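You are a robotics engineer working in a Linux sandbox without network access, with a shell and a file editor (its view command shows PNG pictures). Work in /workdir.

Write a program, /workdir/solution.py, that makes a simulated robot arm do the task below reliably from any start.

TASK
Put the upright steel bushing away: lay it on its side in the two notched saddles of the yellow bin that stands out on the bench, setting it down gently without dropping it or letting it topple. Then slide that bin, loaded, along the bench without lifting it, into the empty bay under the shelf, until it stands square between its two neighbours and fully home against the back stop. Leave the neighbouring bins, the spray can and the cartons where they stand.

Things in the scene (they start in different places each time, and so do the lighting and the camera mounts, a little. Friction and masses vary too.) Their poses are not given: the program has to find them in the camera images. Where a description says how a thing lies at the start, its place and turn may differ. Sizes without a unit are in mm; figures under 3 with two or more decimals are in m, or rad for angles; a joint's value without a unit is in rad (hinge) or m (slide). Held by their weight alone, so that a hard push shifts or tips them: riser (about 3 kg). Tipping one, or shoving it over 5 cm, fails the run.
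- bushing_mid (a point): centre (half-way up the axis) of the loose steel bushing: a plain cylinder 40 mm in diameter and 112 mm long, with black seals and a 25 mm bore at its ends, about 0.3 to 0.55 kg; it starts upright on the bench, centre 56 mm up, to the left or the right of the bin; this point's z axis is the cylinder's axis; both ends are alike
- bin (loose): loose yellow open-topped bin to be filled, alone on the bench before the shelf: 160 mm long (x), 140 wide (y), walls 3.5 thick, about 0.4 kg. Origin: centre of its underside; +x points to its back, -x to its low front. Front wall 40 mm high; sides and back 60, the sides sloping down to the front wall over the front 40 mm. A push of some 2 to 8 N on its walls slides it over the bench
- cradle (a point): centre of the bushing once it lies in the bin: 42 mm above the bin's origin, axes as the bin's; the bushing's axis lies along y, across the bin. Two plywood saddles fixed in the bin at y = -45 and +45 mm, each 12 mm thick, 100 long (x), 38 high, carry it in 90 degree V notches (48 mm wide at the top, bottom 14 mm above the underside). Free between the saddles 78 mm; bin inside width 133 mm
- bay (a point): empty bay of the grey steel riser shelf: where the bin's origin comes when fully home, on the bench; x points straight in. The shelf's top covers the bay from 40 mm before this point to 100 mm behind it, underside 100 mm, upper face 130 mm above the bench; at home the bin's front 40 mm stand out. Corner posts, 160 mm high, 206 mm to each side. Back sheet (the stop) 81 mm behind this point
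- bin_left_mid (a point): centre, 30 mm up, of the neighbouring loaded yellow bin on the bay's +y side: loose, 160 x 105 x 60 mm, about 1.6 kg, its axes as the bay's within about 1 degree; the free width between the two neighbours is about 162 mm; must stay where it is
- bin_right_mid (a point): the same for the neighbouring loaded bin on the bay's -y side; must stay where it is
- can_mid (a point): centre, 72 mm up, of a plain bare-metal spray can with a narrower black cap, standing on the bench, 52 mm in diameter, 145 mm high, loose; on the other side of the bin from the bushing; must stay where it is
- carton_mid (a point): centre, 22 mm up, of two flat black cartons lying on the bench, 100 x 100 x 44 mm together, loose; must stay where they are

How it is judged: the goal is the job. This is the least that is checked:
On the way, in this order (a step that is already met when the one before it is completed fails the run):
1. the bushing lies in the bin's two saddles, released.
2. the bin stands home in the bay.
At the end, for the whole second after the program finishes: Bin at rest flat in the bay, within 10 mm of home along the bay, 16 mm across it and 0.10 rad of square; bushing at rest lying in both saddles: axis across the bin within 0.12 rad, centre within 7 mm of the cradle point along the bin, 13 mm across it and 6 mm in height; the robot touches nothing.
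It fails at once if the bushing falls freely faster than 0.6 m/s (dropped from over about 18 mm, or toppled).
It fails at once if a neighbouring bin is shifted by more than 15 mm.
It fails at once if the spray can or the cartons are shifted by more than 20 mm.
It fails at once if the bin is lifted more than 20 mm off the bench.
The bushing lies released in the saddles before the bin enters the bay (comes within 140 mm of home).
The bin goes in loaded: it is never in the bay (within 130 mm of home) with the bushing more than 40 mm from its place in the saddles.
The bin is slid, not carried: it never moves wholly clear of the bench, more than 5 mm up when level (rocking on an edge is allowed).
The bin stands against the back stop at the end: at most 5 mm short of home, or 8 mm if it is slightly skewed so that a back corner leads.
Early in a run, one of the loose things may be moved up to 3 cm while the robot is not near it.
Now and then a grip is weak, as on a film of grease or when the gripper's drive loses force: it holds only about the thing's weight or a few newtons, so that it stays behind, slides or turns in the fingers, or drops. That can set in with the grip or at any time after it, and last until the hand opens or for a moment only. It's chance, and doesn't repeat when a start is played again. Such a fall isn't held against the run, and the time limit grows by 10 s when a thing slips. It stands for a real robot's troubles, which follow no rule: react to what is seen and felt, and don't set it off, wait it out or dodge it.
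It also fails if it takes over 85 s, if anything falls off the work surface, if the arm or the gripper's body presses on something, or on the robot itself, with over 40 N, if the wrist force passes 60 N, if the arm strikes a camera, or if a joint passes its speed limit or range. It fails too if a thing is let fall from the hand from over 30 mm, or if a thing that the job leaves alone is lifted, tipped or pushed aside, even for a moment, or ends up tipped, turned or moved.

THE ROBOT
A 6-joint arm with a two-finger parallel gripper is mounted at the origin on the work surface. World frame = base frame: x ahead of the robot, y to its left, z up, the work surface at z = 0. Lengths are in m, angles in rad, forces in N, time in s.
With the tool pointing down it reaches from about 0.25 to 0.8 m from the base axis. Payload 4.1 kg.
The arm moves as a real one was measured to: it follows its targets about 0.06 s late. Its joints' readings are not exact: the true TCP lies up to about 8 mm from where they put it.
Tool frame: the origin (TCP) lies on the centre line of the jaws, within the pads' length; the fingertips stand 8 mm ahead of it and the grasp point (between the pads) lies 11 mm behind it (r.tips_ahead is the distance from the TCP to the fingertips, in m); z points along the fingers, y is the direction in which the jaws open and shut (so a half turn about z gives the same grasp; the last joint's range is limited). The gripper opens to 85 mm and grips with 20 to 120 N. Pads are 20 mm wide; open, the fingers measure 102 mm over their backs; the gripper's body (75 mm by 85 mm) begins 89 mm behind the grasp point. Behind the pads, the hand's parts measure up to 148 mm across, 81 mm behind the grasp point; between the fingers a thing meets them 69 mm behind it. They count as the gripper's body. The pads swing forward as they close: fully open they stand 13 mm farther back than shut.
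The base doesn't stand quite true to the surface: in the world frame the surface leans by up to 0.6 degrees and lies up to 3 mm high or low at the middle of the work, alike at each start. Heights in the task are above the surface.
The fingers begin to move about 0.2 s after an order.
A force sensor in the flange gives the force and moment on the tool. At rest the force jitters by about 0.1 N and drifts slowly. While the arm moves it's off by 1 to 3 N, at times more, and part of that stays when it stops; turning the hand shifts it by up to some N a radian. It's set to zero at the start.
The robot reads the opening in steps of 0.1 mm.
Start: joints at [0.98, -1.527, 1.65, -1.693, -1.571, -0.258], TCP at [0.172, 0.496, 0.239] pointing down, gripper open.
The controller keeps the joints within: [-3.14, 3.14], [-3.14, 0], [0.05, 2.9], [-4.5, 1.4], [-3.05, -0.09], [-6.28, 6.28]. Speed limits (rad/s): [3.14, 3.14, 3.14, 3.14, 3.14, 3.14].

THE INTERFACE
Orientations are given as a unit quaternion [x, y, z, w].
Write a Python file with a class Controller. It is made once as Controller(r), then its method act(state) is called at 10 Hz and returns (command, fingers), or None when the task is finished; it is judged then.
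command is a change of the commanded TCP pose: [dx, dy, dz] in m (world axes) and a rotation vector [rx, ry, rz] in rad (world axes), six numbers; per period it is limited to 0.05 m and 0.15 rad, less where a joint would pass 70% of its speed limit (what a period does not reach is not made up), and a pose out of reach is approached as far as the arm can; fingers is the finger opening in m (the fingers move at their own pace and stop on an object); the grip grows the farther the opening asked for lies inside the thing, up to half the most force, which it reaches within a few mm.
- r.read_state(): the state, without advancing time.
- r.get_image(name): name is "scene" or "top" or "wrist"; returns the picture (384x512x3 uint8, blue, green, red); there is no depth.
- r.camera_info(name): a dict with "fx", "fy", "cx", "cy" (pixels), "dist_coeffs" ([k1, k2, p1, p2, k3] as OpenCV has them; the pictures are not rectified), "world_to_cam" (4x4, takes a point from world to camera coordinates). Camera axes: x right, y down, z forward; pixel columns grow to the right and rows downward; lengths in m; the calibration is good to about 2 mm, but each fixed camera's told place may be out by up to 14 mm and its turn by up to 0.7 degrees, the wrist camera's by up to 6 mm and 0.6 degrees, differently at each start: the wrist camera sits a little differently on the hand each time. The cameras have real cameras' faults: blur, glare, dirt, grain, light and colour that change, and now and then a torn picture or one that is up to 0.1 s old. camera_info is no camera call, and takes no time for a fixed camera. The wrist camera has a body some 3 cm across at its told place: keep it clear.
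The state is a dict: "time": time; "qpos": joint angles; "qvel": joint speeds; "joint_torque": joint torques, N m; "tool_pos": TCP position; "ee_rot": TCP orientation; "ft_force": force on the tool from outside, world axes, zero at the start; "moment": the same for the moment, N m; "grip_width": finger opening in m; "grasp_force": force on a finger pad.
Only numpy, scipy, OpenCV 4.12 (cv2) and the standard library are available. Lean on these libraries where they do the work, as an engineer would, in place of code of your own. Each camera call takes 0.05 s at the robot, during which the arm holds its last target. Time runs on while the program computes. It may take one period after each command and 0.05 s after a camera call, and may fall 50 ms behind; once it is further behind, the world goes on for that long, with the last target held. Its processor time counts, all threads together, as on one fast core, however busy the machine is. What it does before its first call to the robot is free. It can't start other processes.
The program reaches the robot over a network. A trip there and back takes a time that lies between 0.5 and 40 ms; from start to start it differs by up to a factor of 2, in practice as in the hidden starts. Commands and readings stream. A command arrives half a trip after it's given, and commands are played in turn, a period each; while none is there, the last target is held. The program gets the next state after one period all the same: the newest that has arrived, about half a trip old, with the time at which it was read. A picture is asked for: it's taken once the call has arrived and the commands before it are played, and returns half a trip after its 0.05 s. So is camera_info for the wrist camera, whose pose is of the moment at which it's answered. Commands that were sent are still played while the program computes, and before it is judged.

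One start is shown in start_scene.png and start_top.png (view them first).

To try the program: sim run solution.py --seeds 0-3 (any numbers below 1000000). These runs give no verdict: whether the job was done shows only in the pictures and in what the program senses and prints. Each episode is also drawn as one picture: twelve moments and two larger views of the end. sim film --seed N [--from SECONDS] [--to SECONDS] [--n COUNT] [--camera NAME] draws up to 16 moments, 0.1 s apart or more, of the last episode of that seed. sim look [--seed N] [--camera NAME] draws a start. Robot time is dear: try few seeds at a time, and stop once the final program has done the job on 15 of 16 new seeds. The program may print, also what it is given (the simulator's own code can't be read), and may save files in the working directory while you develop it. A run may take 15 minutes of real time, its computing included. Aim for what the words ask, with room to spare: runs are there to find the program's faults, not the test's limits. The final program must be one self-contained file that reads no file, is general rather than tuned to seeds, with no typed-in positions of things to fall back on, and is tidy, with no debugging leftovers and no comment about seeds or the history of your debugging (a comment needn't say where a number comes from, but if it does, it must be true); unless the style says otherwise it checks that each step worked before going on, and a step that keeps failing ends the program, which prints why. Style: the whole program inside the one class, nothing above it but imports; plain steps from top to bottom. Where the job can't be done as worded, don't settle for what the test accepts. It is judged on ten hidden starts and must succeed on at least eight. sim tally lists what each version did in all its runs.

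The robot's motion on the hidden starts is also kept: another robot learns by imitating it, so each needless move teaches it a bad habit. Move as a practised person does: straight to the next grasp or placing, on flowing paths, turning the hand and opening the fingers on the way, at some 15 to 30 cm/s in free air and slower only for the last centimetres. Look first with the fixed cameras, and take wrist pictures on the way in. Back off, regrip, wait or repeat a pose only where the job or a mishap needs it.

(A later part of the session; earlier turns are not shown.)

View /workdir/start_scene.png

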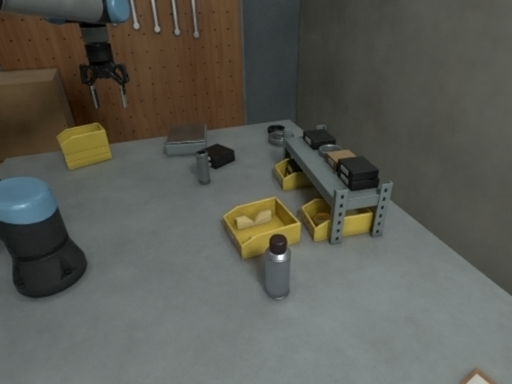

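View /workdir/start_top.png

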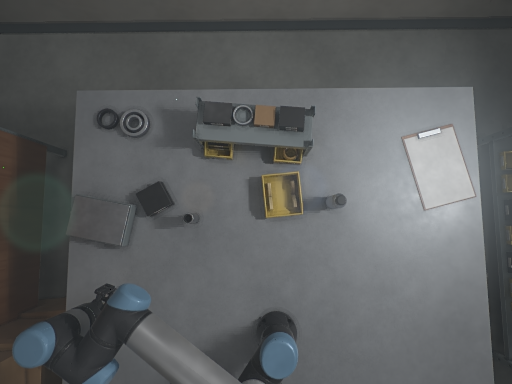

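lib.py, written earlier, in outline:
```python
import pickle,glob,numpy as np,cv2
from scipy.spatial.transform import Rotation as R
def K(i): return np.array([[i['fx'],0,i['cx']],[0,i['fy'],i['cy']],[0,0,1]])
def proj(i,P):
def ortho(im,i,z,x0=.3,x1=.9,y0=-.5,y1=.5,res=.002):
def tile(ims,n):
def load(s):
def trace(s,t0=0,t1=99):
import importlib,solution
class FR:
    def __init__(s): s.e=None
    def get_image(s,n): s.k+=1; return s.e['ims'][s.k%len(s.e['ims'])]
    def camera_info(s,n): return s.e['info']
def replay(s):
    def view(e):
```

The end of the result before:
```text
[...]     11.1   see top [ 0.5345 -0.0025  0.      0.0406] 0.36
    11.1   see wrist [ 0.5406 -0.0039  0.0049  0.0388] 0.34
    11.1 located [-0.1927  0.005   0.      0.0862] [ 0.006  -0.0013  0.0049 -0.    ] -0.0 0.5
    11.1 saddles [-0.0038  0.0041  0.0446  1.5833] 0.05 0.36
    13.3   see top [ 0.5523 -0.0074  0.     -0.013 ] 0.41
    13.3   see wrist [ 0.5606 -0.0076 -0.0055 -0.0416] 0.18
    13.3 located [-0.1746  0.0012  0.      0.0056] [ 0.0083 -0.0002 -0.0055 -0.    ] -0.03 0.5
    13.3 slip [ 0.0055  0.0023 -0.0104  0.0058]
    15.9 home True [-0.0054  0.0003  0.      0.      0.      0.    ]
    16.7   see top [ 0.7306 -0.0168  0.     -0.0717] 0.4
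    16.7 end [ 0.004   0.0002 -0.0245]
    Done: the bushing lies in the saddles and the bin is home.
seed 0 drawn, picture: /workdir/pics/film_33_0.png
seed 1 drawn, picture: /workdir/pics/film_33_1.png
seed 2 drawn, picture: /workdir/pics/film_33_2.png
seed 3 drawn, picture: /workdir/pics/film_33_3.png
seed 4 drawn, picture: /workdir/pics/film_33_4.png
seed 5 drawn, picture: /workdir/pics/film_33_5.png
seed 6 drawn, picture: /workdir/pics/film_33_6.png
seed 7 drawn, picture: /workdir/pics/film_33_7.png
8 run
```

```bash
cd /workdir; cat > t5.py <<'E'
from lib import *
import sys
ims=[]
for s in map(int,sys.argv[1:]):
    c,I,view,_=replay(s);L=load(s);v=None
    for k,e in L:
        if k=='img': last=e
        if k=='log' and e[1][0]=='  see' and e[1][1]=='wrist':
            v=view(last);b=e[1][2];ims.append(draw(c,v,[c.place(c.bin_outline(v,b,.14),b)[0]],1.25))
cv2.imwrite('m.png',tile(ims,3))
E
python3 t5.py 1 3 6 2; python3 -c "
from lib import *
for s in range(8):
    S=[v for k,v in load(s) if k=='st'];f=np.array([np.linalg.norm(v['ft_force']) for v in S]);t=np.array([v['time'] for v in S])
    print(s,[(round(a,1),round(b)) for a,b in zip(t.tolist(),f.tolist()) if b>12], np.abs([v['qvel'] for v in S]).max(0))
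trace(1,5.4,8.2);trace(7,8,9.8);trace(7,14,16.3)"
```

View /workdir/m.png

```text
0 [(8.8, 17), (8.9, 16), (16.6, 13)] [1.0346 0.7191 0.6439 1.3662 1.0096 0.9506]
1 [(11.7, 13), (11.8, 13), (11.9, 12), (12.1, 14), (12.2, 13), (12.3, 12), (15.7, 37), (15.8, 45), (15.9, 43)] [0.7121 0.96   0.7003 2.0729 0.8888 0.8202]
2 [(9.7, 16), (9.8, 28), (9.9, 26), (17.1, 13)] [0.7064 0.9503 0.6968 2.1021 0.838  0.7367]
3 [(8.5, 19), (8.6, 24), (8.7, 22)] [1.5523 0.8073 0.9324 1.2451 1.1137 1.9322]
4 [(10.0, 20), (10.1, 18), (17.3, 12)] [0.7524 1.0278 0.7202 2.1589 0.8962 0.8409]
5 [(8.9, 15), (9.0, 13)] [1.4969 0.7948 0.8401 1.0569 0.9912 1.5902]
6 [(8.5, 16), (8.6, 22), (8.7, 20)] [1.5462 0.8049 0.8925 1.0787 1.017  1.7897]
7 [(9.2, 23), (9.3, 29), (9.4, 27)] [1.1188 0.7251 0.6847 1.4662 0.9939 1.0081]
5.49 [ 0.557  -0.3074  0.0598 -1.3043  0.9599  0.    ] [-0. -0. -0.] [-6.2  6.1 -2.9] [ 1.28  0.31 -0.09] 28 85.0 0
5.59 [ 0.557  -0.3074  0.0598 -1.3043  0.9599  0.    ] [-0. -0. -0.] [-6.3  6.  -2.9] [ 1.28  0.31 -0.09] 28 72.8 0
5.69 [ 0.557  -0.3074  0.0598 -1.3043  0.9599  0.    ] [-0. -0.  0.] [-6.5  5.8 -2.7] [ 1.29  0.31 -0.09] 28 57.8 0
5.79 [ 0.557  -0.3074  0.0598 -1.3043  0.9599  0.    ] [0. 0. 0.] [-6.6  5.9 -2.9] [ 1.29  0.31 -0.08] 28 42.8 0
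--- held
5.89 [ 0.557  -0.3074  0.0635 -1.3043  0.9599  0.    ] [ 0.1 -0.1 -3.3] [-7.4  6.9  0.1] [ 0.75  0.14 -0.19] 28 36.7 63
6.07 [ 0.557  -0.3074  0.0744 -1.3043  0.9599  0.    ] [ -0.1   0.1 -13.6] [-6.1  6.  -7.7] [ 2.41  0.59 -0.08] 28 36.7 61
6.17 [ 0.557  -0.3074  0.0878 -1.3043  0.9599  0.    ] [ -0.2   0.1 -20.6] [-6.2  5.3 -5.2] [ 1.63  0.38 -0.14] 28 39.1 16
--- slip?
--- slip??
6.27 [ 0.5575 -0.3094  0.0876 -1.3043  0.9943  0.    ] [-0.6  2.  -8.4] [-6.7  5.8 -3.8] [ 1.56  0.37 -0.15] 28 39.1 14
6.53 [ 0.5578 -0.3103  0.0872 -1.3043  1.0109  0.    ] [-0.4  2.   1.2] [-6.9  6.5 -2.6] [ 1.25  0.36 -0.22] 28 39.2 14
6.63 [ 0.5578 -0.3103  0.0853 -1.3043  1.0109  0.    ] [-0.2  0.6  2.1] [-6.7  6.7 -2.4] [ 1.28  0.33 -0.17] 28 39.2 14
6.73 [ 0.5578 -0.3103  0.0834 -1.3043  1.0109  0.    ] [-0.   0.1  2.9] [-7.4  6.1 -1.7] [ 1.2   0.31 -0.2 ] 28 39.2 14
6.83 [ 0.5578 -0.3103  0.0816 -1.3043  1.0109  0.    ] [-0. -0.  3.] [-7.2  6.7 -2.6] [ 1.15  0.32 -0.23] 28 39.2 14
6.93 [ 0.5578 -0.3103  0.0797 -1.3043  1.0109  0.    ] [-0.  -0.   3.1] [-7.6  6.5 -1.9] [ 1.12  0.32 -0.25] 28 39.2 14
7.03 [ 0.5578 -0.3103  0.0779 -1.3043  1.0109  0.    ] [-0.  -0.1  3.1] [-6.7  6.2 -1.7] [ 1.11  0.33 -0.26] 28 39.2 14
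7.13 [ 0.5578 -0.3103  0.076  -1.3043  1.0109  0.    ] [-0.  -0.1  3.1] [-7.6  6.5 -1.1] [ 1.09  0.34 -0.28] 28 39.2 14
7.23 [ 0.5578 -0.3103  0.0742 -1.3043  1.0109  0.    ] [-0.  -0.1  3.2] [-7.3  5.6 -2. ] [ 1.1   0.35 -0.3 ] 28 39.2 14
7.33 [ 0.5578 -0.3103  0.0723 -1.3043  1.0109  0.    ] [-0.  -0.1  3.2] [-7.7  6.  -1.4] [ 1.09  0.36 -0.29] 28 39.2 14
7.43 [ 0.5578 -0.3103  0.0705 -1.3043  1.0109  0.    ] [-0.  -0.1  3.1] [-7.3  6.1 -1.3] [ 1.09  0.36 -0.32] 28 39.2 14
7.53 [ 0.5578 -0.3103  0.0686 -1.3043  1.0109  0.    ] [-0.  -0.1  3.1] [-7.7  6.  -2. ] [ 1.09  0.37 -0.33] 28 39.2 14
7.63 [ 0.5578 -0.3103  0.0672 -1.3043  1.0109  0.    ] [-0.  -0.1  2.7] [-7.5  6.1 -1.7] [ 1.08  0.38 -0.32] 28 39.2 14
7.73 [ 0.5578 -0.3103  0.0672 -1.3043  1.0109  0.    ] [-0.1 -0.1  1. ] [-7.5  5.9 -1. ] [ 1.08  0.38 -0.33] 62 39.2 14
7.83 [ 0.5578 -0.3103  0.0672 -1.3043  1.0109  0.    ] [-0.1 -0.1  0.1] [-7.4  6.  -1.5] [ 1.1   0.37 -0.32] 62 39.2 14
7.93 [ 0.5578 -0.3103  0.0672 -1.3043  1.0109  0.    ] [-0.1 -0.1  0.1] [-7.2  6.1 -1.7] [ 1.15  0.4  -0.32] 62 39.2 14
8.03 [ 0.5578 -0.3103  0.0672 -1.3043  1.0109  0.    ] [-0. -0.  0.] [-6.1  5.8 -2.6] [ 1.33  0.32 -0.08] 62 51.4 0
8.13 [ 0.5572 -0.3081  0.0686 -1.3043  1.0109  0.    ] [ 0.6 -2.3 -1.5] [-6.1  6.  -2.7] [ 1.34  0.32 -0.09] 62 61.9 0
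8.00 [ 0.5313 -0.0037  0.0801  1.5935 -0.6109  0.    ] [-9.6 -3.2 12.1] [-1.1  0.7 -3.9] [ 1.66  0.02 -0.  ] 28 36.5 63
8.10 [ 0.5349 -0.0024  0.071   1.5931 -0.6109  0.    ] [-7.1 -2.3 13.7] [-1.   1.8 -5. ] [1.67 0.01 0.  ] 28 36.5 63
8.20 [ 0.5363 -0.0019  0.0635  1.5929 -0.6109  0.    ] [-3.7 -1.1 12.8] [-0.4  1.5 -5.7] [ 1.68 -0.01  0.01] 28 36.5 63
8.30 [ 0.5364 -0.0019  0.0597  1.5929 -0.6109  0.    ] [-1.2 -0.2  7.9] [-0.4  1.  -5.5] [ 1.7  -0.    0.01] 28 36.5 63
8.40 [ 0.5364 -0.0019  0.0579  1.5929 -0.6109  0.    ] [-0.5  0.1  3.6] [-0.8  1.4 -5.8] [ 1.73  0.02 -0.  ] 28 36.5 63
8.50 [ 0.5364 -0.0019  0.056   1.5929 -0.6109  0.    ] [-0.3  0.1  2.4] [-0.6  1.2 -5.4] [ 1.69  0.03 -0.01] 28 36.5 63
8.60 [ 0.5364 -0.0019  0.0542  1.5929 -0.6109  0.    ] [-0.3  0.1  2.5] [-0.5  1.1 -4.5] [ 1.67  0.02 -0.  ] 28 36.5 63
8.70 [ 0.5364 -0.0019  0.0523  1.5929 -0.6109  0.    ] [-0.3  0.1  2.5] [-0.3  1.  -5.4] [ 1.68  0.02 -0.  ] 28 36.5 63
8.80 [ 0.5364 -0.0019  0.0505  1.5929 -0.6109  0.    ] [-0.3  0.1  2.6] [-0.7  1.1 -5.3] [ 1.68  0.02 -0.01] 28 36.5 63
8.90 [ 0.5364 -0.0019  0.0486  1.5929 -0.6109  0.    ] [-0.3  0.1  2.6] [-0.5  1.1 -5.2] [ 1.68  0.02 -0.01] 28 36.5 63
9.00 [ 0.5364 -0.0019  0.0467  1.5929 -0.6109  0.    ] [-0.3  0.1  2.6] [-0.3  1.8 -5.2] [ 1.68  0.02 -0.01] 28 36.5 63
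9.10 [ 0.5364 -0.0019  0.0449  1.5929 -0.6109  0.    ] [-0.2  0.   2.7] [-1.2  1.9 -0.4] [ 0.8   0.23 -0.24] 28 36.5 64
--- touch
9.20 [ 0.5364 -0.0019  0.0449  1.5929 -0.6109  0.    ] [ 0.5 -0.3  2.2] [-6.4  4.3 21.8] [-2.06  1.47 -1.01] 62 36.5 66
9.30 [ 0.5364 -0.0019  0.0449  1.5929 -0.6109  0.    ] [ 1.  -0.6  2.1] [-8.   3.9 27.1] [-2.9   1.81 -1.21] 62 36.5 66
9.40 [ 0.5364 -0.0019  0.0449  1.5929 -0.6109  0.    ] [ 1.  -0.6  2.1] [-7.6  3.4 25.5] [-2.78  1.69 -1.13] 62 36.5 66
9.50 [ 0.5364 -0.0019  0.0449  1.5929 -0.6109  0.    ] [ 0.2 -0.   0.5] [-1.1  0.9 -1. ] [ 1.04  0.07 -0.03] 62 48.7 0
9.60 [ 0.5364 -0.0019  0.0477  1.5929 -0.6106  0.    ] [ 0.  -0.  -2.8] [-0.6  1.6 -0.6] [ 0.99  0.03 -0.01] 62 61.6 0
9.70 [ 0.5359 -0.0019  0.0561  1.5929 -0.6066  0.    ] [  0.4  -0.  -10.2] [-0.5  1.3 -1. ] [ 1.    0.04 -0.01] 62 62.0 0
9.80 [ 0.5335 -0.0019  0.0699  1.5929 -0.5879  0.    ] [  2.5  -0.  -19.2] [-0.8  1.2 -2.2] [ 1.02  0.03 -0.01] 62 62.0 0
14.04 [ 0.5418 -0.0097  0.0432  1.5178  0.      0.    ] [-20.4   0.9   0.1] [-4.7 -0.9  4.9] [0.08 0.58 0.01] 26 1.1 43
14.14 [ 0.5515 -0.0101  0.0434  1.5178  0.      0.    ] [-17.4   0.8   0.1] [-4.1  0.7  6.3] [0.07 0.57 0.02] 26 1.1 43
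14.24 [ 0.5607 -0.01    0.0403  1.5196  0.     -0.0214] [-15.    0.1   3.3] [-4.   0.5  5.5] [0.07 0.47 0.  ] 26 1.1 43
14.34 [ 0.5694 -0.01    0.038   1.521   0.     -0.0809] [-14.   -0.2   4.3] [-0.4 -0.2 -0.1] [-0.03 -0.01 -0.  ] 26 13.3 0
14.44 [ 0.5756 -0.0101  0.037   1.5217  0.     -0.142 ] [-11.3  -0.1   2.4] [-5.2  0.3  3.1] [-0.02  1.41 -0.  ] 26 25.8 2
14.54 [ 0.581  -0.0101  0.0363  1.5223  0.     -0.2031] [-9.1  0.1  1.1] [-2.9  0.3  1.3] [-0.    0.84 -0.  ] 26 26.0 1
14.64 [ 0.5862 -0.0103  0.036   1.5227  0.     -0.2642] [-8.4  0.1  0.6] [-3.2  0.7  1. ] [0.   0.89 0.  ] 26 26.0 1
14.74 [ 0.5915 -0.0104  0.0358  1.523   0.     -0.3253] [-8.4  0.2  0.3] [-4.   0.4  2.1] [0.01 0.94 0.01] 26 26.0 1
14.84 [ 0.5971 -0.0106  0.0357  1.5232  0.     -0.3864] [-8.8  0.3  0.1] [-2.2  0.5  2.2] [0.01 1.02 0.01] 26 26.0 1
14.94 [ 0.6035 -0.0109  0.0358  1.5234  0.     -0.4475] [-9.7  0.3 -0.1] [-3.6 -0.   4.5] [0.02 1.06 0.01] 26 26.0 1
15.04 [ 0.6113 -0.0112  0.0359  1.5235  0.     -0.5086] [-11.5   0.4  -0.3] [-3.9  0.1  3.4] [0.03 1.11 0.03] 26 26.0 1
15.14 [ 0.6219 -0.0117  0.0362  1.5236  0.     -0.5679] [-15.3   0.6  -0.3] [-3.3  0.7  2.5] [0.04 1.18 0.02] 26 26.0 1
15.24 [ 0.6329 -0.0122  0.0363  1.5236  0.     -0.6012] [-17.3   0.8  -0.3] [-3.5  0.4  2.6] [0.03 1.26 0.03] 26 26.0 1
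15.34 [ 0.6399 -0.0125  0.0364  1.5236  0.     -0.6099] [-14.    0.7  -0.4] [-4.1  0.2  3.6] [0.05 1.28 0.04] 26 26.0 1
15.44 [ 0.6432 -0.0127  0.0364  1.5236  0.     -0.6109] [-7.9  0.4 -0.4] [-3.4  1.5  1.9] [0.03 1.19 0.04] 26 26.0 1
15.54 [ 0.6446 -0.0127  0.0364  1.5236  0.     -0.6109] [-3.6  0.1 -0.1] [-4.3  0.6  1.7] [0.04 1.29 0.03] 26 26.0 1
15.64 [ 0.646  -0.0128  0.0364  1.5236  0.     -0.6109] [-2.3  0.1 -0.1] [-3.7 -0.1  1.3] [0.04 1.38 0.03] 26 26.0 1
15.74 [ 0.6474 -0.0129  0.0364  1.5236  0.     -0.6109] [-2.3  0.1 -0.1] [-3.6  0.4  0.9] [0.04 1.4  0.03] 26 26.0 1
15.84 [ 0.6488 -0.0129  0.0364  1.5236  0.     -0.6109] [-2.5  0.4 -0.2] [-8.8  3.8  4.9] [0.75 2.16 0.44] 26 26.0 3
--- home
15.94 [ 0.6472 -0.0129  0.0387  1.5236  0.     -0.6109] [ 0.5  0.2 -2.5] [-10.1   2.2   5.4] [0.4  2.33 0.21] 26 26.0 4
16.04 [ 0.6423 -0.0126  0.0457  1.5236  0.     -0.6109] [ 5.6 -0.2 -8.7] [-2.2  0.6  0.4] [0.04 1.2  0.02] 26 26.0 0
16.14 [ 0.6345 -0.0123  0.0569  1.5236  0.     -0.6109] [ 10.7  -0.5 -15.7] [-1.4  0.8  0.3] [0.03 1.01 0.03] 26 26.0 0
16.24 [ 0.6261 -0.0119  0.0689  1.5236  0.     -0.6109] [ 13.1  -0.6 -19.1] [-1.1 -0.5 -0.8] [0.03 1.01 0.02] 26 26.0 0
```

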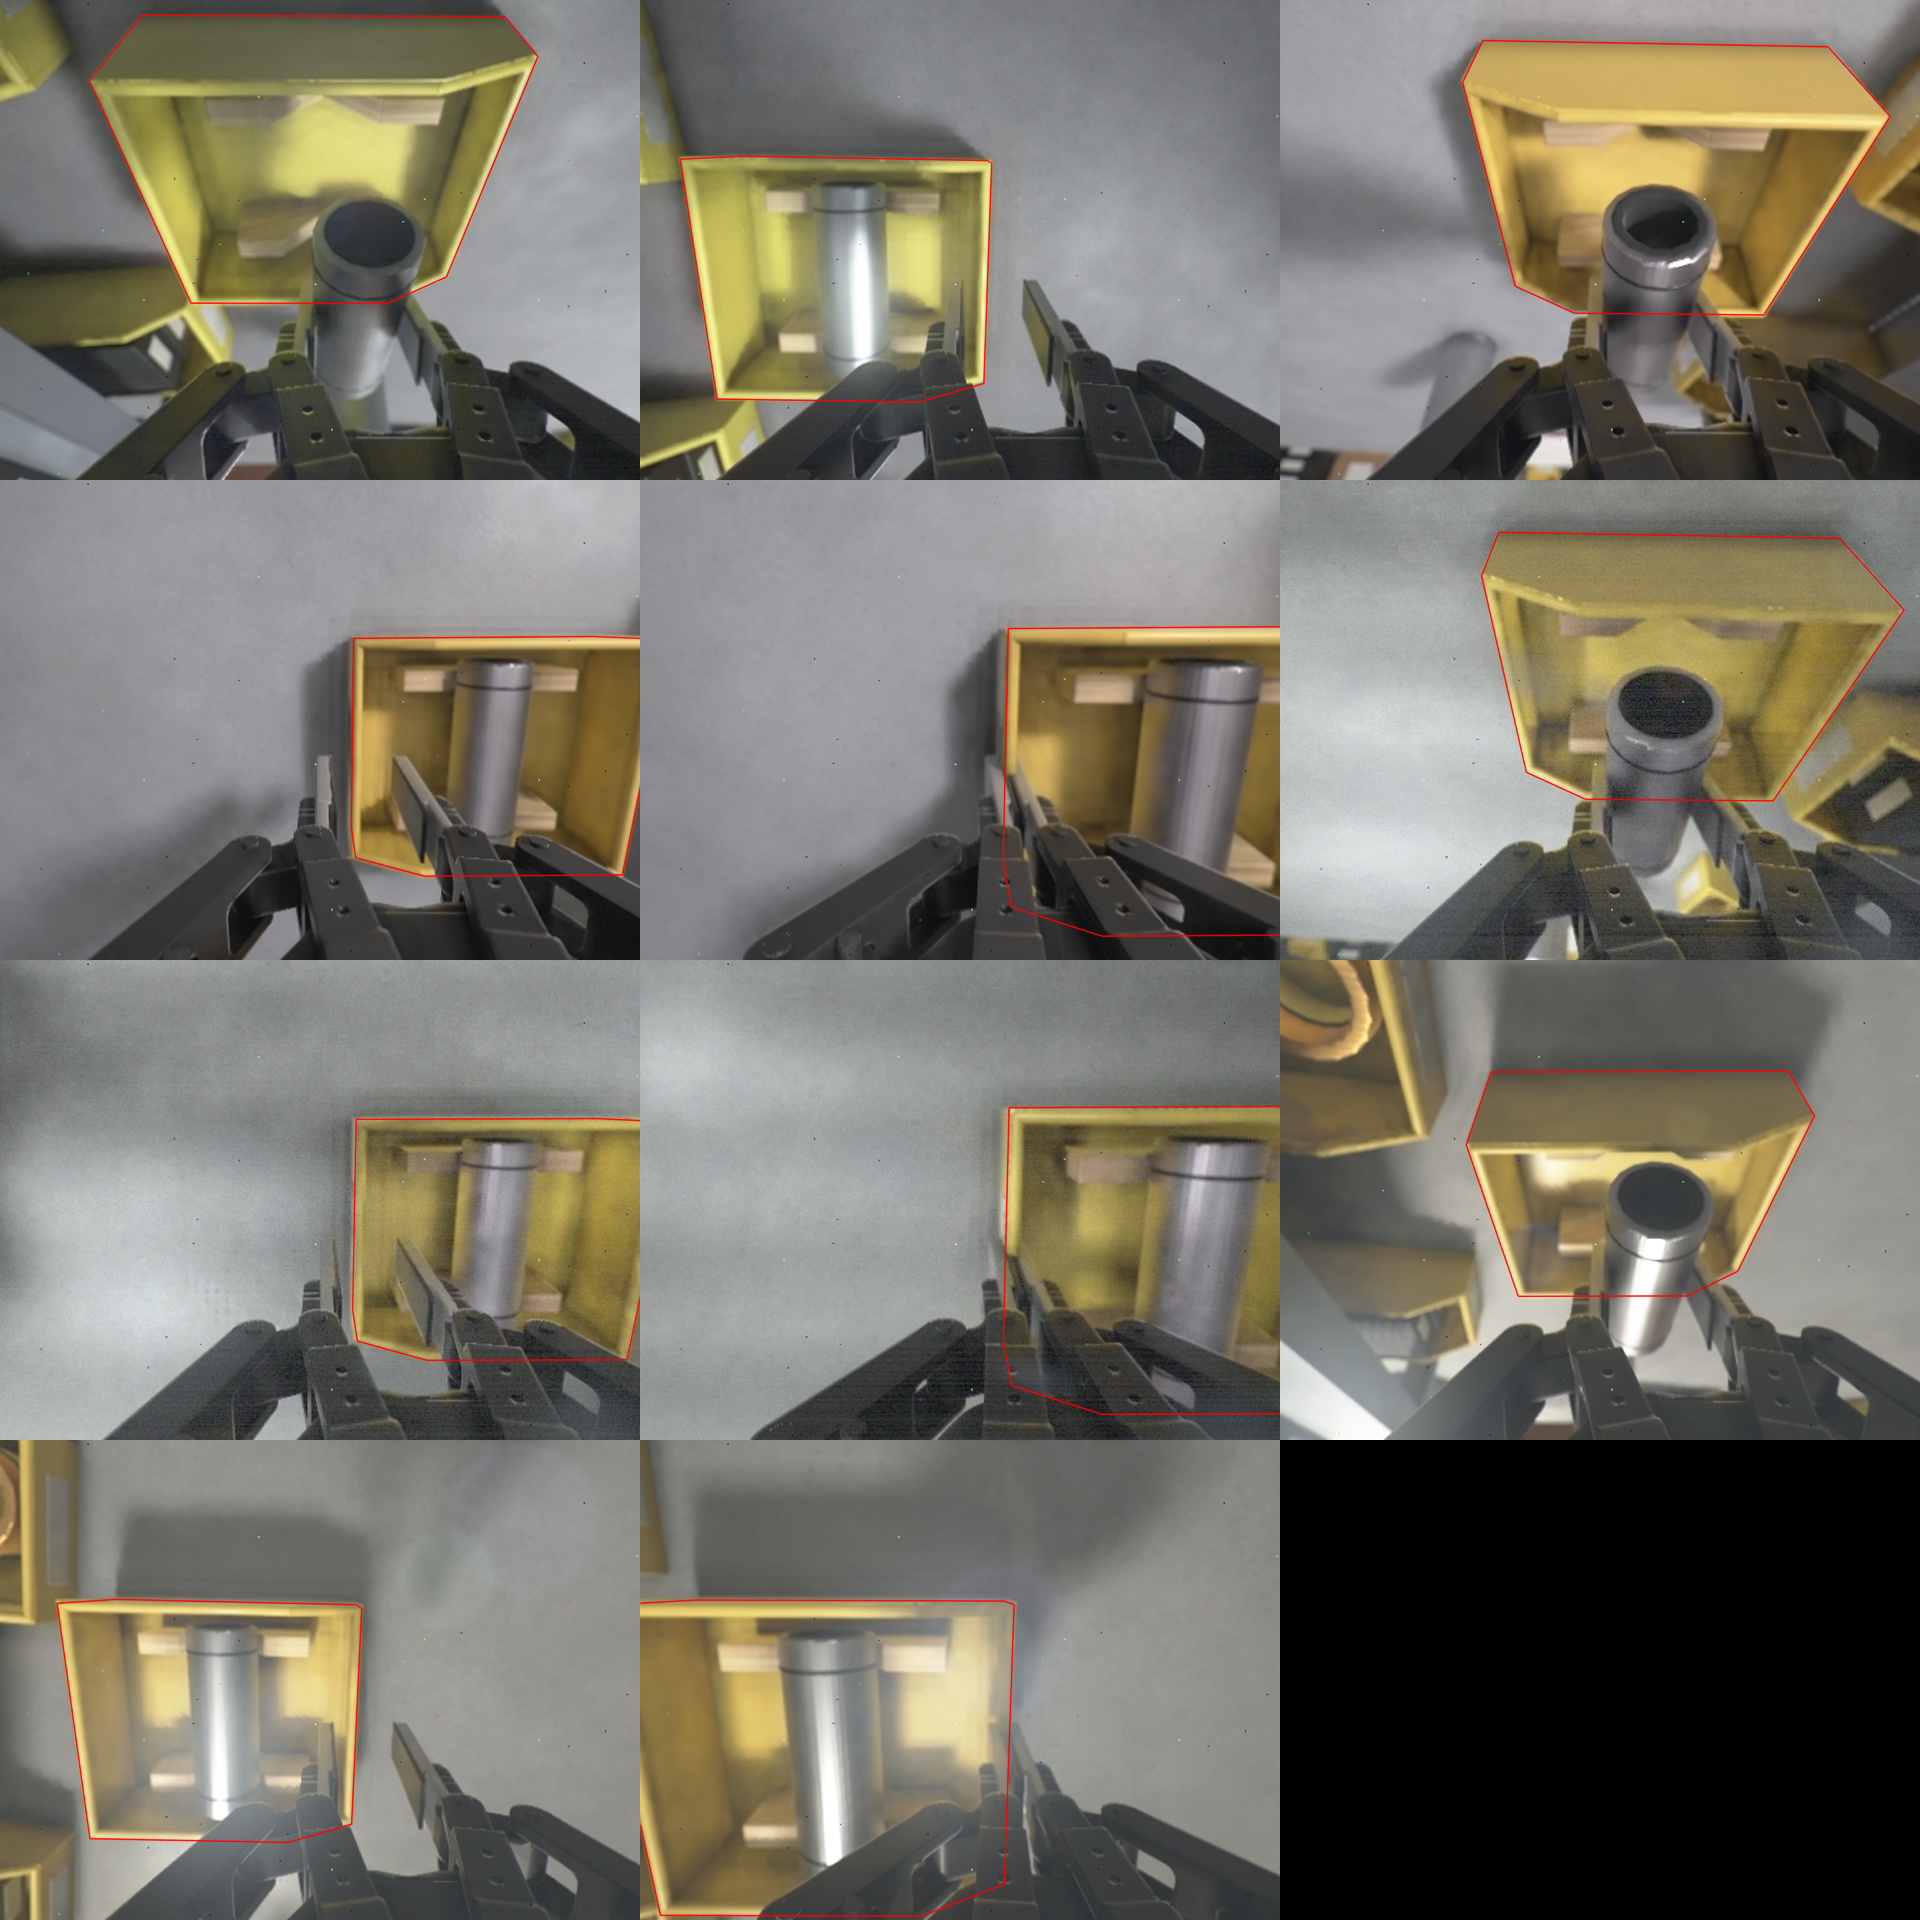

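```bash
cd /workdir; cat > t6.py <<'E'
from lib import *
import sys
ims=[]
for s in range(8):
    c,I,view,_=replay(s);L=load(s);V=[]
    for k,e in L:
        if k=='img': last=e
        if k=='log' and e[1][0]=='  see' and e[1][1]=='wrist': V.append((view(last),e[1][2]))
    z=V[0][1][2]-.001;o=[]
    for v,b in V[1:]:
        b=b.copy();b[2]=z;b,q=c.fit_bin(v,b,[.02,.02,0,.1]);o.append(b)
    v=V[1][0];b=o[0];c.bin=b
    sc=c.bushing_scorer(v,1.2)
    def P(p):
        xyz=c.place(np.c_[p[:,0],p[:,1],p[:,2]+.042],b)[0];return np.c_[xyz,b[3]+np.pi/2+p[:,3],p[:,4]]
    f=lambda p:sc(P(p))
    p,q=c.maximise(f,np.zeros(5),[.003,.013,.003,.03,.03],300)
    p2,q2=c.maximise(f,np.zeros(5),[.03,.02,.02,.5,.3],20000)
    neg=[c.maximise(f,np.array(g),[.003,.013,.003,.03,.03],300)[1] for g in ([.02,0,0,0,0],[-.02,0,0,0,0],[0,0,0,.3,0],[0,0,0,-.3,0],[.035,0,0,0,0])]
    print(s,(b-V[0][1])*1e3,p,'%.2f'%q,p2,'%.2f'%q2,np.round(neg,2))
    ims.append(draw(c,v,c.bushing_lines(v,P(p[None])),2.5,size=(400,500),ctr=P(p[None])[0,:3]))
cv2.imwrite('m.png',tile(ims,4))
E
python3 t6.py
```

View /workdir/m.png

```text
0 [ 0.7649 -5.0783 -1.     -1.9438] [-0.0013  0.005   0.0003  0.028   0.0285] 0.45 [-0.0019  0.005   0.0001  0.0408  0.0519] 0.44 [0.21 0.27 0.17 0.12 0.21]
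1 [  4.1131   2.6656  -1.     -16.168 ] [-0.0009 -0.002   0.0016 -0.0158 -0.0294] 0.35 [-0.0002 -0.0025  0.0016 -0.0156 -0.0406] 0.32 [0.2  0.21 0.11 0.15 0.22]
2 [  2.9324   3.0433  -1.     -21.8255] [-0.0013 -0.0026  0.002  -0.0059 -0.0273] 0.33 [-0.0189 -0.0114 -0.0121  0.0339  0.2505] 0.39 [0.21 0.19 0.08 0.15 0.24]
3 [ 4.1051 -3.2357 -1.     -0.0687] [-0.0029  0.0015 -0.0003  0.0111  0.0142] 0.39 [-0.0055  0.012  -0.0085 -0.1029 -0.1975] 0.41 [0.2  0.22 0.16 0.17 0.19]
4 [ 2.7887  1.4343 -1.     -9.5326] [-0.0028 -0.0017  0.0028  0.007  -0.0285] 0.37 [ 0.0137 -0.011  -0.0126  0.0215  0.1397] 0.36 [0.19 0.18 0.09 0.12 0.22]
5 [ 3.6169 -4.4615 -1.      5.4769] [-0.0028  0.0051  0.002   0.0085  0.0286] 0.42 [-0.001   0.0065 -0.0177  0.0227  0.1935] 0.46 [0.22 0.28 0.19 0.14 0.27]
6 [ 3.1672 -3.9279 -1.      1.4557] [-0.0009  0.0033 -0.0005  0.022   0.0279] 0.42 [-0.0017  0.0065 -0.0187  0.0027  0.2294] 0.36 [0.21 0.29 0.14 0.14 0.16]
7 [ 3.8778 -3.4915 -1.      8.9467] [-0.0027  0.0033 -0.0007  0.0052  0.0266] 0.37 [-0.0055  0.0058 -0.0089  0.0084  0.1677] 0.39 [0.2  0.24 0.17 0.14 0.21]
```

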